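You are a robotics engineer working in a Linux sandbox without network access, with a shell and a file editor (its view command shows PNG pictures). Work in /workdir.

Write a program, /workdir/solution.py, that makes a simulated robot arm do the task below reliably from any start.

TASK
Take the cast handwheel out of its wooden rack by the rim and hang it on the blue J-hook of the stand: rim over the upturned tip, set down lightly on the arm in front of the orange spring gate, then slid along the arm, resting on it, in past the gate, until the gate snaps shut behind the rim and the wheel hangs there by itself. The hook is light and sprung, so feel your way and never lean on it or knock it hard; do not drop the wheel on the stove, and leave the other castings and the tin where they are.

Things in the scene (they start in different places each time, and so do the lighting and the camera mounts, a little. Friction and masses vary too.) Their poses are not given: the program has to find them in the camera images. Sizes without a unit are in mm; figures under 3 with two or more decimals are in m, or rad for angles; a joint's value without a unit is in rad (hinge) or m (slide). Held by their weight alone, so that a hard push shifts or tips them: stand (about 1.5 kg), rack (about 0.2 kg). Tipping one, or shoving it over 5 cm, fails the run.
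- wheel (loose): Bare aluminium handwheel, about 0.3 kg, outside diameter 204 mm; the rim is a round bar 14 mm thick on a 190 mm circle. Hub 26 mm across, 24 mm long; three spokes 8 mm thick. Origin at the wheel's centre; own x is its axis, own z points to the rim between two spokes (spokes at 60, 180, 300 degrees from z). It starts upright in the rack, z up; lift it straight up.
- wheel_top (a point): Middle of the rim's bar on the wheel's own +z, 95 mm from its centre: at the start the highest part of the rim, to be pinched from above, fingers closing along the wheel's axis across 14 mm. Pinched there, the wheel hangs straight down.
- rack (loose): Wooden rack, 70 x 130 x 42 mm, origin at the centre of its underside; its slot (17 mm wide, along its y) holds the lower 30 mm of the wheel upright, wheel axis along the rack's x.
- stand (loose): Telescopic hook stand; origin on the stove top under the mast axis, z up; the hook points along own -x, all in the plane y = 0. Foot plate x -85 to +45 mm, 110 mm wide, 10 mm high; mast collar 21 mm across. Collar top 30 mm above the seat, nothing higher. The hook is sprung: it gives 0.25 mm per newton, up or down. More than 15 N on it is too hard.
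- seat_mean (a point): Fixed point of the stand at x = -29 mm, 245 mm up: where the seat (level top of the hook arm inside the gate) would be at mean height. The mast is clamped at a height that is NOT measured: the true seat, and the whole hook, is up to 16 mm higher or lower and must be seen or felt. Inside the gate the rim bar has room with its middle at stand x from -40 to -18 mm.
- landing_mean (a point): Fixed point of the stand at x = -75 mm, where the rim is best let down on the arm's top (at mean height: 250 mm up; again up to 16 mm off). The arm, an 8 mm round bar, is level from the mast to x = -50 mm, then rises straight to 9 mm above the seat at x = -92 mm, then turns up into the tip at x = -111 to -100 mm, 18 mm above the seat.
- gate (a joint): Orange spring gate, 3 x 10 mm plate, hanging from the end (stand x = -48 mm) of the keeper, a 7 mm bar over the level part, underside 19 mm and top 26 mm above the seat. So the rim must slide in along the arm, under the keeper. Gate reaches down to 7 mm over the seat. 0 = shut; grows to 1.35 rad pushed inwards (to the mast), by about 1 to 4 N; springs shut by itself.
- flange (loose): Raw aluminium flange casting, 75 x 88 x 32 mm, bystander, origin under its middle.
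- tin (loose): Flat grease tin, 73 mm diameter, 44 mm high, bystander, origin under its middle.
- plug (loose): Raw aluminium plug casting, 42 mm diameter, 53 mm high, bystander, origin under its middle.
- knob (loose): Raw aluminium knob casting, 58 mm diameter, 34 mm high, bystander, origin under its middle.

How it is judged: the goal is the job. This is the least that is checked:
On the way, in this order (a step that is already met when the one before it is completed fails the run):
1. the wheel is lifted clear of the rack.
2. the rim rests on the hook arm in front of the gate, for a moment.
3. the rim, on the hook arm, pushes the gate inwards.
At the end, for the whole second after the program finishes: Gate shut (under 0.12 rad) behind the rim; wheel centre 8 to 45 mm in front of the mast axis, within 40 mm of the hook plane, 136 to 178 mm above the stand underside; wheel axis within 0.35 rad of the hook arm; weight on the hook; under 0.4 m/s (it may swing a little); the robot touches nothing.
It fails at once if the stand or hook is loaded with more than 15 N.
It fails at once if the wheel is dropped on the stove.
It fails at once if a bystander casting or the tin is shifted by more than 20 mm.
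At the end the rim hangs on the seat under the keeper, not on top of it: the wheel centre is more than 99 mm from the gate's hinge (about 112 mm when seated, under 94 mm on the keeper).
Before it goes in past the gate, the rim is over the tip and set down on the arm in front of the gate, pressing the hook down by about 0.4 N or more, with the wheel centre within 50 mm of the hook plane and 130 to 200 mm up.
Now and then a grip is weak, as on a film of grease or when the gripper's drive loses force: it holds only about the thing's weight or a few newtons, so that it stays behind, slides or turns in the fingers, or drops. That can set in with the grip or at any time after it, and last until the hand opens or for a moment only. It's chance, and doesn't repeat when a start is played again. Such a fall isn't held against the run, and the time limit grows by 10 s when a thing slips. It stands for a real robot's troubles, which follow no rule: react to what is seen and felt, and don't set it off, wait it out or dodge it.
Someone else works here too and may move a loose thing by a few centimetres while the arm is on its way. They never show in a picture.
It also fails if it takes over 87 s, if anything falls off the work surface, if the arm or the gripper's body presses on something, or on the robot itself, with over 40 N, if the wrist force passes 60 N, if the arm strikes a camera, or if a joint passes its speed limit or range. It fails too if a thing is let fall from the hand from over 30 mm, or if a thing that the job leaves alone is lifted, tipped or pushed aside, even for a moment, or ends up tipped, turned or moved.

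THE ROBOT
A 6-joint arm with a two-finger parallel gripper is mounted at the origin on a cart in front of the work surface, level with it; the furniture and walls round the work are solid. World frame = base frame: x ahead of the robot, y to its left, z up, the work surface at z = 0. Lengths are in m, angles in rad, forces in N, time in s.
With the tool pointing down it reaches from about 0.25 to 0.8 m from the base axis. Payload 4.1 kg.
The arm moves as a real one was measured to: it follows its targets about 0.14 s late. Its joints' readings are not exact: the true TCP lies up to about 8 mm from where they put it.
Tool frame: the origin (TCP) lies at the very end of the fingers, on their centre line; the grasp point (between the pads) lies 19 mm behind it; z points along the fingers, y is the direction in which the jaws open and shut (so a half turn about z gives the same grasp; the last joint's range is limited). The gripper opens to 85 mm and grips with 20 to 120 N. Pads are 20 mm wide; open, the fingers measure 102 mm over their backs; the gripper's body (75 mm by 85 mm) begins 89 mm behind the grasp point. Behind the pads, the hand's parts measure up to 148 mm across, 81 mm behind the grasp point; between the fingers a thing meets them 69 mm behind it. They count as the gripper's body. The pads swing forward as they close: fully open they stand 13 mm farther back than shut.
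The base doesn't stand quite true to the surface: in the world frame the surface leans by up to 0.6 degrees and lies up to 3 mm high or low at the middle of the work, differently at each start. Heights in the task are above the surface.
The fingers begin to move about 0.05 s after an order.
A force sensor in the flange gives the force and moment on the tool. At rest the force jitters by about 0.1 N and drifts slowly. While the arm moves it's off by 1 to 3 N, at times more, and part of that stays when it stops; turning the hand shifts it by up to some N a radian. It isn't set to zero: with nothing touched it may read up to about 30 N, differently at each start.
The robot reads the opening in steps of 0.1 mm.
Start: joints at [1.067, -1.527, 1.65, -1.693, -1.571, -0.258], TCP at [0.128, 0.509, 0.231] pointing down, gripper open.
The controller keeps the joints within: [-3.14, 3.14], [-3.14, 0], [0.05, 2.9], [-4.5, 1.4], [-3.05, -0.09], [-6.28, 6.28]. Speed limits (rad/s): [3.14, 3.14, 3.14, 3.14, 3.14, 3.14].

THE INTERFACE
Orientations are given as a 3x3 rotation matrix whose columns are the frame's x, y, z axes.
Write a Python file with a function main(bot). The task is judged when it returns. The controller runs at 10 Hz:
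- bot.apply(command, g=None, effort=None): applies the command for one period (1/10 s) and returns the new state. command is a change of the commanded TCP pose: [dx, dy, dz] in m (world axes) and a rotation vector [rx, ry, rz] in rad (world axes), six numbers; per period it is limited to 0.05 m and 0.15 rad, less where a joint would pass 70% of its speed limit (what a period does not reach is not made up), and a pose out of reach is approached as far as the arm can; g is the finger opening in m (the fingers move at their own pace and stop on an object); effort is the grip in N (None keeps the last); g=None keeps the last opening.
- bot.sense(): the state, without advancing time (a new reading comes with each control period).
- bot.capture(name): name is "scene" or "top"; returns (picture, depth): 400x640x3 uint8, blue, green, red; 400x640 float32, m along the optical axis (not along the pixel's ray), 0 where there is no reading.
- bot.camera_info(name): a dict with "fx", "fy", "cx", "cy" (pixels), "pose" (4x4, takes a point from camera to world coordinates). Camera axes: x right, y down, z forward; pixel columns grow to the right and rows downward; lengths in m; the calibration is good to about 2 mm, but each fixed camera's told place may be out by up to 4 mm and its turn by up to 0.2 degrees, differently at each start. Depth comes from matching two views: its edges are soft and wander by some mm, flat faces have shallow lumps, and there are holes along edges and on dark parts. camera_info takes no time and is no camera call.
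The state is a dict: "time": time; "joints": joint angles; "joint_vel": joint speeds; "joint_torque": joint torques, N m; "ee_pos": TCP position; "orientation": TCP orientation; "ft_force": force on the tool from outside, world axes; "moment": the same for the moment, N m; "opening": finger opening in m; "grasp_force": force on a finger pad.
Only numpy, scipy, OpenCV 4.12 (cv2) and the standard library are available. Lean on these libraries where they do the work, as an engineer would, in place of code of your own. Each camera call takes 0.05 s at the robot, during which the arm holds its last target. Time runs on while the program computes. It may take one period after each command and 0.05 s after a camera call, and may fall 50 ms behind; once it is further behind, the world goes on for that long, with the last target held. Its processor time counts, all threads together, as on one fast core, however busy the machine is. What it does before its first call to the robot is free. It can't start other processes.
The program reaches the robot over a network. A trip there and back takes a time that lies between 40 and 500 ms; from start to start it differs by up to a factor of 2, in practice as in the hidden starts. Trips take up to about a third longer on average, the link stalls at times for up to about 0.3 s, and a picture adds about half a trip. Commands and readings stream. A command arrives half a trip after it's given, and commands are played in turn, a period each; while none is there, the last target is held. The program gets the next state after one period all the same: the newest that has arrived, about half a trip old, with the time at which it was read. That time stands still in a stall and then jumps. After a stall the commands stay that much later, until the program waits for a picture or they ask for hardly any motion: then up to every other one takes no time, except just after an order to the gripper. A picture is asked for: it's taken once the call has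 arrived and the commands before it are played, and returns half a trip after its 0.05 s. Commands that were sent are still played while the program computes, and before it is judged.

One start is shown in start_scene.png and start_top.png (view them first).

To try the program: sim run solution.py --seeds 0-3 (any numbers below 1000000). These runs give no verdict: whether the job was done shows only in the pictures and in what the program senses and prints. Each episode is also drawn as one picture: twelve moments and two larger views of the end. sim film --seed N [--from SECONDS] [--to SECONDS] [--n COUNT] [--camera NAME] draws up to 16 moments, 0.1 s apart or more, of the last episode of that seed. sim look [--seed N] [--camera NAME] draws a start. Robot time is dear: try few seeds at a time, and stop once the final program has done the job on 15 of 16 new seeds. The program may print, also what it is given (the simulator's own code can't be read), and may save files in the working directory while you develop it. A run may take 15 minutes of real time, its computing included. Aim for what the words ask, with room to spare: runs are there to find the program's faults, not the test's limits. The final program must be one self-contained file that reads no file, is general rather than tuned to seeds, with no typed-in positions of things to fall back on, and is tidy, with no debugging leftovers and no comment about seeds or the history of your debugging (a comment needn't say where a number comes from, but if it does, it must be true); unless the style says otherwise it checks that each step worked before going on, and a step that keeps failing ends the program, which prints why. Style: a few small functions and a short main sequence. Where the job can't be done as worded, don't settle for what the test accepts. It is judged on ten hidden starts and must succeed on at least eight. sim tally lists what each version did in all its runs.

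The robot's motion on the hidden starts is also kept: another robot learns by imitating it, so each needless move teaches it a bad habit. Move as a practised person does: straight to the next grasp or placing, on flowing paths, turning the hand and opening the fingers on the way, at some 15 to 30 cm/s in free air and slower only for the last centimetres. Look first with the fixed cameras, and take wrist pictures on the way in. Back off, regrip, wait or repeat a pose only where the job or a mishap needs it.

View /workdir/start_scene.png

View /workdir/start_top.png

```bash
cd /workdir; ls -la; sim --help; sim run --help; sim film --help; sim look --help; nproc; python3 -c "import matplotlib; print(matplotlib.__version__)"
```

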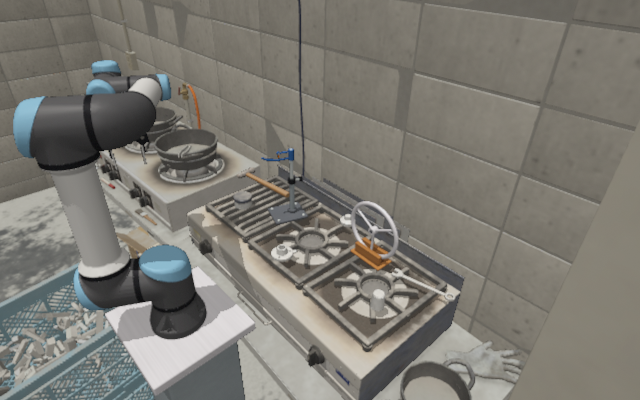

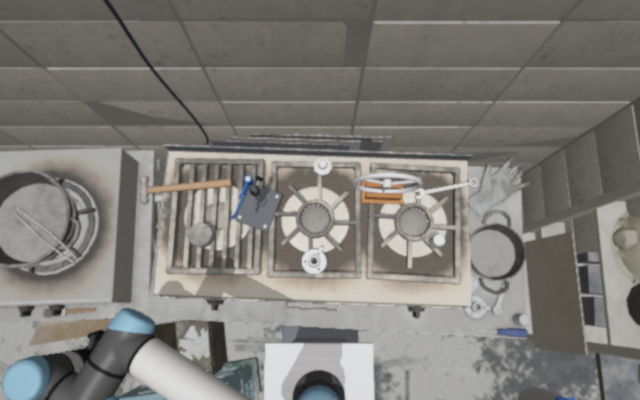

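```text
total 636
drwxr-xr-x  3 agent agent   4096 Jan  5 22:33 .
drwxr-xr-x 23 root  root    4096 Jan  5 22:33 ..
drwxr-xr-x  2 agent agent   4096 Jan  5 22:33 pics
-rw-r--r--  1 agent agent 341914 Jan  1  1970 start_scene.png
-rw-r--r--  1 agent agent 293639 Jan  1  1970 start_top.png
usage: sim [-h] {run,look,film,tally} ...

positional arguments:
  {run,look,film,tally}

options:
  -h, --help            show this help message and exit
usage: sim run [-h] [--seeds SEEDS] [--film] program

positional arguments:
  program

options:
  -h, --help     show this help message and exit
  --seeds SEEDS
  --film
usage: sim film [-h] [--seed SEED] [--from START] [--to STOP] [--n N]
                [--camera CAMERA]

options:
  -h, --help       show this help message and exit
  --seed SEED
  --from START
  --to STOP
  --n N
  --camera CAMERA
usage: sim look [-h] [--seed SEED] [--camera CAMERA]

options:
  -h, --help       show this help message and exit
  --seed SEED
  --camera CAMERA
4
Traceback (most recent call last):
  File "<string>", line 1, in <module>
    import matplotlib; print(matplotlib.__version__)
    ^^^^^^^^^^^^^^^^^
ModuleNotFoundError: No module named 'matplotlib'
```

```bash
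cd /workdir; mkdir -p data; cat > grab.py <<'E'
import numpy as np, pickle, os, time
def main(bot):
    d={'s':bot.sense()}
    for n in ('scene','top'):
        d[n]=[bot.capture(n) for _ in range(3)]
        d[n+'_i']=bot.camera_info(n)
        print(bot.sense()['time'])
    k=d['top_i']['pose'][0][3]
    print(d['s'],d['scene_i'],d['top_i'])
    pickle.dump(d,open('data/g_%d.pkl'%(time.time()*1000),'wb'))
E
time sim run grab.py --seeds 0-7; ls data pics
```

```text
seed 0: ran (2.2 s)
  peaks (forces smoothed over 0.04 s; joint_speed as a share of its limit): {'wrist_N': 0.02, 'joint_speed': 0.0}
  printed:
    0.45
    0.8667
    {'time': 0.0, 'joints': array([ 1.066896, -1.527108,  1.649616, -1.6932  , -1.5708  , -0.25812 ]), 'joint_vel': array([ 0.00160388, -0.00064478, -0.00319722, -0.00132212, -0.00267542,
           -0.00017159]), 'joint_torque': array([ 8.30793452e-03, -2.53377621e+01, -2.28961650e+01, -2.49804059e+00,
           -2.31707932e-03,  2.53405433e-03]), 'ee_pos': array([0.12774428, 0.50920157, 0.23115494]), 'orientation': array([[ 2.43313272e-01,  9.69947756e-01, -4.71569966e-05],
           [ 9.69947752e-01, -2.43313276e-01, -9.31331853e-05],
           [-1.01808247e-04, -2.30792828e-05, -9.99999995e-01]]), 'ft_force': array([ 2.34545787,  4.22794906, -7.06395169]), 'moment': array([ 0.11041362, -0.14067789, -0.046536  ]), 'grasp_force': 0.0, 'opening': 0.085344} {'fx': 406.9714352168154, 'fy': 406.9714352168154, 'cx': 321.80879796397477, 'cy': 196.8880876176957, 'pose': array([[ 0.71876189, -0.3887116 ,  0.57644136, -0.26950523],
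           [-0.6945731 , -0.36471115,  0.62012417, -0.87653586],
           [-0.03081487, -0.84610228, -0.53212909,  0.90321081],
           [ 0.        ,  0.        ,  0.        ,  1.        ]])} {'fx': 474.09790389775515, 'fy': 474.09790389775515, 'cx': 319.7854517891567, 'cy': 199.14088189240834, 'pose': array([[-2.70163705e-03, -9.76125867e-01,  2.17188841e-01,
             2.63141926e-01],
           [-9.99987182e-01,  3.56714503e-03,  3.59309490e-03,
             1.14643363e-03],
           [-4.28205697e-03, -2.17176350e-01, -9.76122993e-01,
             1.45563184e+00],
           [ 0.00000000e+00,  0.00000000e+00,  0.00000000e+00,
             1.00000000e+00]])}
seed 1: ran (2.14 s)
  peaks (forces smoothed over 0.04 s; joint_speed as a share of its limit): {'wrist_N': 0.02, 'joint_speed': 0.0}
  printed:
    0.3917
    0.8083
    {'time': 0.0, 'joints': array([ 1.066896, -1.527096,  1.649604, -1.693212, -1.5708  , -0.258096]), 'joint_vel': array([-0.00063665,  0.00062282, -0.00277988, -0.00071133,  0.00327105,
            0.00255196]), 'joint_torque': array([-2.49159259e-01, -2.49693524e+01, -2.29338903e+01, -2.51293933e+00,
           -2.56197300e-03,  5.82142519e-03]), 'ee_pos': array([0.12774853, 0.50920927, 0.23115592]), 'orientation': array([[ 2.43336552e-01,  9.69941916e-01, -4.13628597e-05],
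           [ 9.69941913e-01, -2.43336554e-01, -8.26247136e-05],
           [-9.02062688e-05, -2.00139584e-05, -9.99999996e-01]]), 'ft_force': array([ 0.55224884, -4.23027834, -1.82692226]), 'moment': array([-0.03864679,  0.01948629, -0.04148291]), 'grasp_force': 0.0, 'opening': 0.085344} {'fx': 406.9714352168154, 'fy': 406.9714352168154, 'cx': 321.80879796397477, 'cy': 196.8880876176957, 'pose': array([[ 0.72404552, -0.37639605,  0.57800008, -0.24679294],
           [-0.68969916, -0.38468868,  0.61345716, -0.85319499],
           [-0.00855276, -0.84281708, -0.53813216,  0.91666235],
           [ 0.        ,  0.        ,  0.        ,  1.        ]])} {'fx': 474.09790389775515, 'fy': 474.09790389775515, 'cx': 319.7854517891567, 'cy': 199.14088189240834, 'pose': array([[-1.89957850e-02, -9.82533602e-01,  1.85113155e-01,
             2.77154308e-01],
           [-9.99806421e-01,  1.77178138e-02, -8.55563429e-03,
            -1.40283079e-03],
           [ 5.12639777e-03, -1.85239842e-01, -9.82679969e-01,
             1.45201789e+00],
           [ 0.00000000e+00,  0.00000000e+00,  0.00000000e+00,
             1.00000000e+00]])}
seed 2: ran (2.11 s)
  peaks (forces smoothed over 0.04 s; joint_speed as a share of its limit): {'wrist_N': 0.05, 'joint_speed': 0.0}
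  printed:
    0.45
    0.7833
    {'time': 0.0, 'joints': array([ 1.066908, -1.527096,  1.649604, -1.6932  , -1.570812, -0.258084]), 'joint_vel': array([-0.00111627, -0.00143196,  0.0019069 ,  0.00080038,  0.00195518,
           -0.00258733]), 'joint_torque': array([ 6.46466804e-02, -2.54383716e+01, -2.28865253e+01, -2.49474535e+00,
           -2.02155196e-04, -4.45435877e-03]), 'ee_pos': array([0.12774388, 0.50920578, 0.23115472]), 'orientation': array([[ 2.43336551e-01,  9.69941917e-01, -3.66473378e-05],
           [ 9.69941912e-01, -2.43336553e-01, -9.89277619e-05],
           [-1.04871820e-04, -1.14730485e-05, -9.99999994e-01]]), 'ft_force': array([-0.17786731, -1.44785062, -6.11522493]), 'moment': array([ 0.04482634,  0.08769093, -0.02070698]), 'grasp_force': 0.0, 'opening': 0.085344} {'fx': 406.9714352168154, 'fy': 406.9714352168154, 'cx': 321.80879796397477, 'cy': 196.8880876176957, 'pose': array([[ 7.27864467e-01, -3.65860451e-01,  5.79965040e-01,
            -2.75291569e-01],
           [-6.85720888e-01, -3.88869568e-01,  6.15278248e-01,
            -8.79732408e-01],
           [ 4.24777060e-04, -8.45533316e-01, -5.33922495e-01,
             9.07732906e-01],
           [ 0.00000000e+00,  0.00000000e+00,  0.00000000e+00,
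             1.00000000e+00]])} {'fx': 474.09790389775515, 'fy': 474.09790389775515, 'cx': 319.7854517891567, 'cy': 199.14088189240834, 'pose': array([[-0.02426417, -0.97676648,  0.21292835,  0.2470609 ],
           [-0.99960059,  0.02679165,  0.00899225, -0.01900653],
           [-0.01448803, -0.21262512, -0.97702644,  1.47542744],
           [ 0.        ,  0.        ,  0.        ,  1.        ]])}
seed 3: ran (2.13 s)
  peaks (forces smoothed over 0.04 s; joint_speed as a share of its limit): {'wrist_N': 0.02, 'joint_speed': 0.0}
  printed:
    0.375
    0.8083
    {'time': 0.0, 'joints': array([ 1.066908, -1.527096,  1.649604, -1.6932  , -1.570788, -0.258096]), 'joint_vel': array([-0.00161457,  0.00135882,  0.00043052,  0.00184038, -0.00053589,
           -0.00085796]), 'joint_torque': array([ 2.97384969e-01, -2.54645699e+01, -2.28851029e+01, -2.48669019e+00,
            1.81538916e-02, -9.05212528e-04]), 'ee_pos': array([0.12773739, 0.50920935, 0.23115472]), 'orientation': array([[ 2.43324912e-01,  9.69944835e-01, -5.76644203e-05],
           [ 9.69944832e-01, -2.43324916e-01, -8.73397403e-05],
           [-9.87459203e-05, -3.46793718e-05, -9.99999995e-01]]), 'ft_force': array([2.05631521, 0.12777421, 0.45775491]), 'moment': array([-0.00249911, -0.02698296, -0.00871671]), 'grasp_force': 0.0, 'opening': 0.085344} {'fx': 406.9714352168154, 'fy': 406.9714352168154, 'cx': 321.80879796397477, 'cy': 196.8880876176957, 'pose': array([[ 0.74479602, -0.33339448,  0.57803721, -0.27384759],
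           [-0.66670684, -0.40806627,  0.62368574, -0.86481163],
           [ 0.0279441 , -0.84990002, -0.52620251,  0.90705167],
           [ 0.        ,  0.        ,  0.        ,  1.        ]])} {'fx': 474.09790389775515, 'fy': 474.09790389775515, 'cx': 319.7854517891567, 'cy': 199.14088189240834, 'pose': array([[ 0.01864412, -0.97756442,  0.20980993,  0.25055431],
           [-0.9998222 , -0.01763649,  0.00667274, -0.01354669],
           [-0.00282272, -0.20989704, -0.97771942,  1.46675001],
           [ 0.        ,  0.        ,  0.        ,  1.        ]])}
seed 4: ran (2.01 s)
  peaks (forces smoothed over 0.04 s; joint_speed as a share of its limit): {'wrist_N': 0.02, 'joint_speed': 0.0}
  printed:
    0.3333
    0.6833
    {'time': 0.0, 'joints': array([ 1.066908, -1.527096,  1.649604, -1.693188, -1.5708  , -0.258096]), 'joint_vel': array([-0.00093599,  0.0008572 , -0.00102865, -0.00107795, -0.00151932,
            0.0006751 ]), 'joint_torque': array([-1.81210752e-01, -2.49836851e+01, -2.29392685e+01, -2.51165634e+00,
           -9.69956369e-03, -3.46772418e-03]), 'ee_pos': array([0.12773885, 0.50920432, 0.23115352]), 'orientation': array([[ 2.43324911e-01,  9.69944836e-01, -5.29498898e-05],
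           [ 9.69944831e-01, -2.43324916e-01, -1.03642292e-04],
           [-1.13411334e-04, -2.61397203e-05, -9.99999993e-01]]), 'ft_force': array([-5.27198791, -0.564694  , -1.52356161]), 'moment': array([ 0.00100059,  0.16346814, -0.04881931]), 'grasp_force': 0.0, 'opening': 0.085344} {'fx': 406.9714352168154, 'fy': 406.9714352168154, 'cx': 321.80879796397477, 'cy': 196.8880876176957, 'pose': array([[ 7.24252256e-01, -3.83934588e-01,  5.72759026e-01,
            -2.52586082e-01],
           [-6.89534457e-01, -4.04408707e-01,  6.00829285e-01,
            -8.49117648e-01],
           [ 9.49593370e-04, -8.30089049e-01, -5.57630046e-01,
             9.38787492e-01],
           [ 0.00000000e+00,  0.00000000e+00,  0.00000000e+00,
             1.00000000e+00]])} {'fx': 474.09790389775515, 'fy': 474.09790389775515, 'cx': 319.7854517891567, 'cy': 199.14088189240834, 'pose': array([[-6.95026772e-02, -9.74539718e-01,  2.13170625e-01,
             2.75433181e-01],
           [-9.97574266e-01,  6.87253360e-02, -1.10639664e-02,
            -1.14354667e-03],
           [-3.86794809e-03, -2.13422505e-01, -9.76952339e-01,
             1.45195304e+00],
           [ 0.00000000e+00,  0.00000000e+00,  0.00000000e+00,
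             1.00000000e+00]])}
seed 5: ran (2.25 s)
  peaks (forces smoothed over 0.04 s; joint_speed as a share of its limit): {'wrist_N': 0.02, 'joint_speed': 0.0}
  printed:
    0.5667
    0.9333
    {'time': 0.0, 'joints': array([ 1.066908, -1.527108,  1.649604, -1.693212, -1.570788, -0.258108]), 'joint_vel': array([ 0.00116926,  0.00349275, -0.00171739, -0.00283631,  0.00089479,
            0.00010191]), 'joint_torque': array([ 1.00536346e-02, -2.54745263e+01, -2.28916984e+01, -2.48833317e+00,
           -1.16600655e-02,  2.90766040e-03]), 'ee_pos': array([0.12773879, 0.50921188, 0.23116201]), 'orientation': array([[ 2.43313274e-01,  9.69947756e-01, -4.60763987e-05],
           [ 9.69947754e-01, -2.43313276e-01, -6.63226580e-05],
           [-7.55405128e-05, -2.85545164e-05, -9.99999997e-01]]), 'ft_force': array([ 0.85100668, -4.93052997, -1.00618871]), 'moment': array([-0.29791154, -0.09481708,  0.20193268]), 'grasp_force': 0.0, 'opening': 0.085344} {'fx': 406.9714352168154, 'fy': 406.9714352168154, 'cx': 321.80879796397477, 'cy': 196.8880876176957, 'pose': array([[ 0.71349965, -0.37195524,  0.59377399, -0.26354812],
           [-0.70042183, -0.35675853,  0.61816875, -0.85286115],
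           [-0.01809718, -0.85695545, -0.51507266,  0.89936263],
           [ 0.        ,  0.        ,  0.        ,  1.        ]])} {'fx': 474.09790389775515, 'fy': 474.09790389775515, 'cx': 319.7854517891567, 'cy': 199.14088189240834, 'pose': array([[-0.03455818, -0.97409491,  0.22348343,  0.24098614],
           [-0.99932714,  0.03643006,  0.00425719, -0.01584024],
           [-0.01228842, -0.22318593, -0.97469843,  1.4760102 ],
           [ 0.        ,  0.        ,  0.        ,  1.        ]])}
seed 6: ran (2.03 s)
  peaks (forces smoothed over 0.04 s; joint_speed as a share of its limit): {'wrist_N': 0.02, 'joint_speed': 0.0}
  printed:
    0.3667
    0.7167
    {'time': 0.0, 'joints': array([ 1.066896, -1.527108,  1.649604, -1.6932  , -1.570812, -0.258096]), 'joint_vel': array([-0.00200764,  0.00269361, -0.00049048, -0.00083325, -0.00146589,
            0.00124822]), 'joint_torque': array([-2.13827368e-01, -2.50841240e+01, -2.29265518e+01, -2.50164261e+00,
           -3.10061013e-03,  2.83001409e-03]), 'ee_pos': array([0.12774959, 0.50920353, 0.23116081]), 'orientation': array([[ 2.43336552e-01,  9.69941917e-01, -3.08543880e-05],
           [ 9.69941913e-01, -2.43336553e-01, -8.84188505e-05],
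           [-9.32691498e-05, -8.41142597e-06, -9.99999996e-01]]), 'ft_force': array([-2.09136159,  5.71521657,  0.61305672]), 'moment': array([0.15178984, 0.04121038, 0.06458578]), 'grasp_force': 0.0, 'opening': 0.085344} {'fx': 406.9714352168154, 'fy': 406.9714352168154, 'cx': 321.80879796397477, 'cy': 196.8880876176957, 'pose': array([[ 0.71743531, -0.39254331,  0.57549659, -0.24574228],
           [-0.69623115, -0.37626069,  0.61130195, -0.8469326 ],
           [-0.02342575, -0.83924826, -0.54324359,  0.93740324],
           [ 0.        ,  0.        ,  0.        ,  1.        ]])} {'fx': 474.09790389775515, 'fy': 474.09790389775515, 'cx': 319.7854517891567, 'cy': 199.14088189240834, 'pose': array([[ 0.05627715, -0.97810226,  0.20037178,  0.25991386],
           [-0.99840789, -0.05589897,  0.00754921, -0.02494788],
           [ 0.00381668, -0.20047761, -0.97969085,  1.48070523],
           [ 0.        ,  0.        ,  0.        ,  1.        ]])}
seed 7: ran (2.05 s)
  peaks (forces smoothed over 0.04 s; joint_speed as a share of its limit): {'wrist_N': 0.04, 'joint_speed': 0.0}
  printed:
    0.35
    0.725
    {'time': 0.0, 'joints': array([ 1.066896, -1.527096,  1.649604, -1.693212, -1.5708  , -0.258108]), 'joint_vel': array([-0.00147343,  0.00040888,  0.00016012, -0.00046679,  0.002851  ,
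           -0.00191338]), 'joint_torque': array([ 1.54407735e-01, -2.55354180e+01, -2.28804508e+01, -2.47612055e+00,
           -1.55917662e-03, -8.62273366e-03]), 'ee_pos': array([0.12774853, 0.50920927, 0.23115592]), 'orientation': array([[ 2.43324912e-01,  9.69944836e-01, -4.13628597e-05],
           [ 9.69944833e-01, -2.43324915e-01, -8.26247136e-05],
           [-9.02060287e-05, -2.00150409e-05, -9.99999996e-01]]), 'ft_force': array([ 1.21866049, -3.99721992,  0.4093102 ]), 'moment': array([-0.07832411, -0.02871069,  0.00075415]), 'grasp_force': 0.0, 'opening': 0.085344} {'fx': 406.9714352168154, 'fy': 406.9714352168154, 'cx': 321.80879796397477, 'cy': 196.8880876176957, 'pose': array([[ 0.70696531, -0.36896862,  0.60337567, -0.28726941],
           [-0.70709131, -0.35076939,  0.61398918, -0.87377833],
           [-0.01489702, -0.86071074, -0.5088763 ,  0.89397908],
           [ 0.        ,  0.        ,  0.        ,  1.        ]])} {'fx': 474.09790389775515, 'fy': 474.09790389775515, 'cx': 319.7854517891567, 'cy': 199.14088189240834, 'pose': array([[-0.01641577, -0.97878253,  0.20424319,  0.26018559],
           [-0.99973317,  0.01274734, -0.01926388, -0.003959  ],
           [ 0.01625159, -0.20450492, -0.97873062,  1.44633831],
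           [ 0.        ,  0.        ,  0.        ,  1.        ]])}
8 run
data:
g_1799188406665.pkl
g_1799188406711.pkl
g_1799188406824.pkl
g_1799188409937.pkl
g_1799188417574.pkl
g_1799188417879.pkl
g_1799188418102.pkl
g_1799188421251.pkl

pics:

real	0m25.465s
user	0m0.028s
sys	0m0.000s
```

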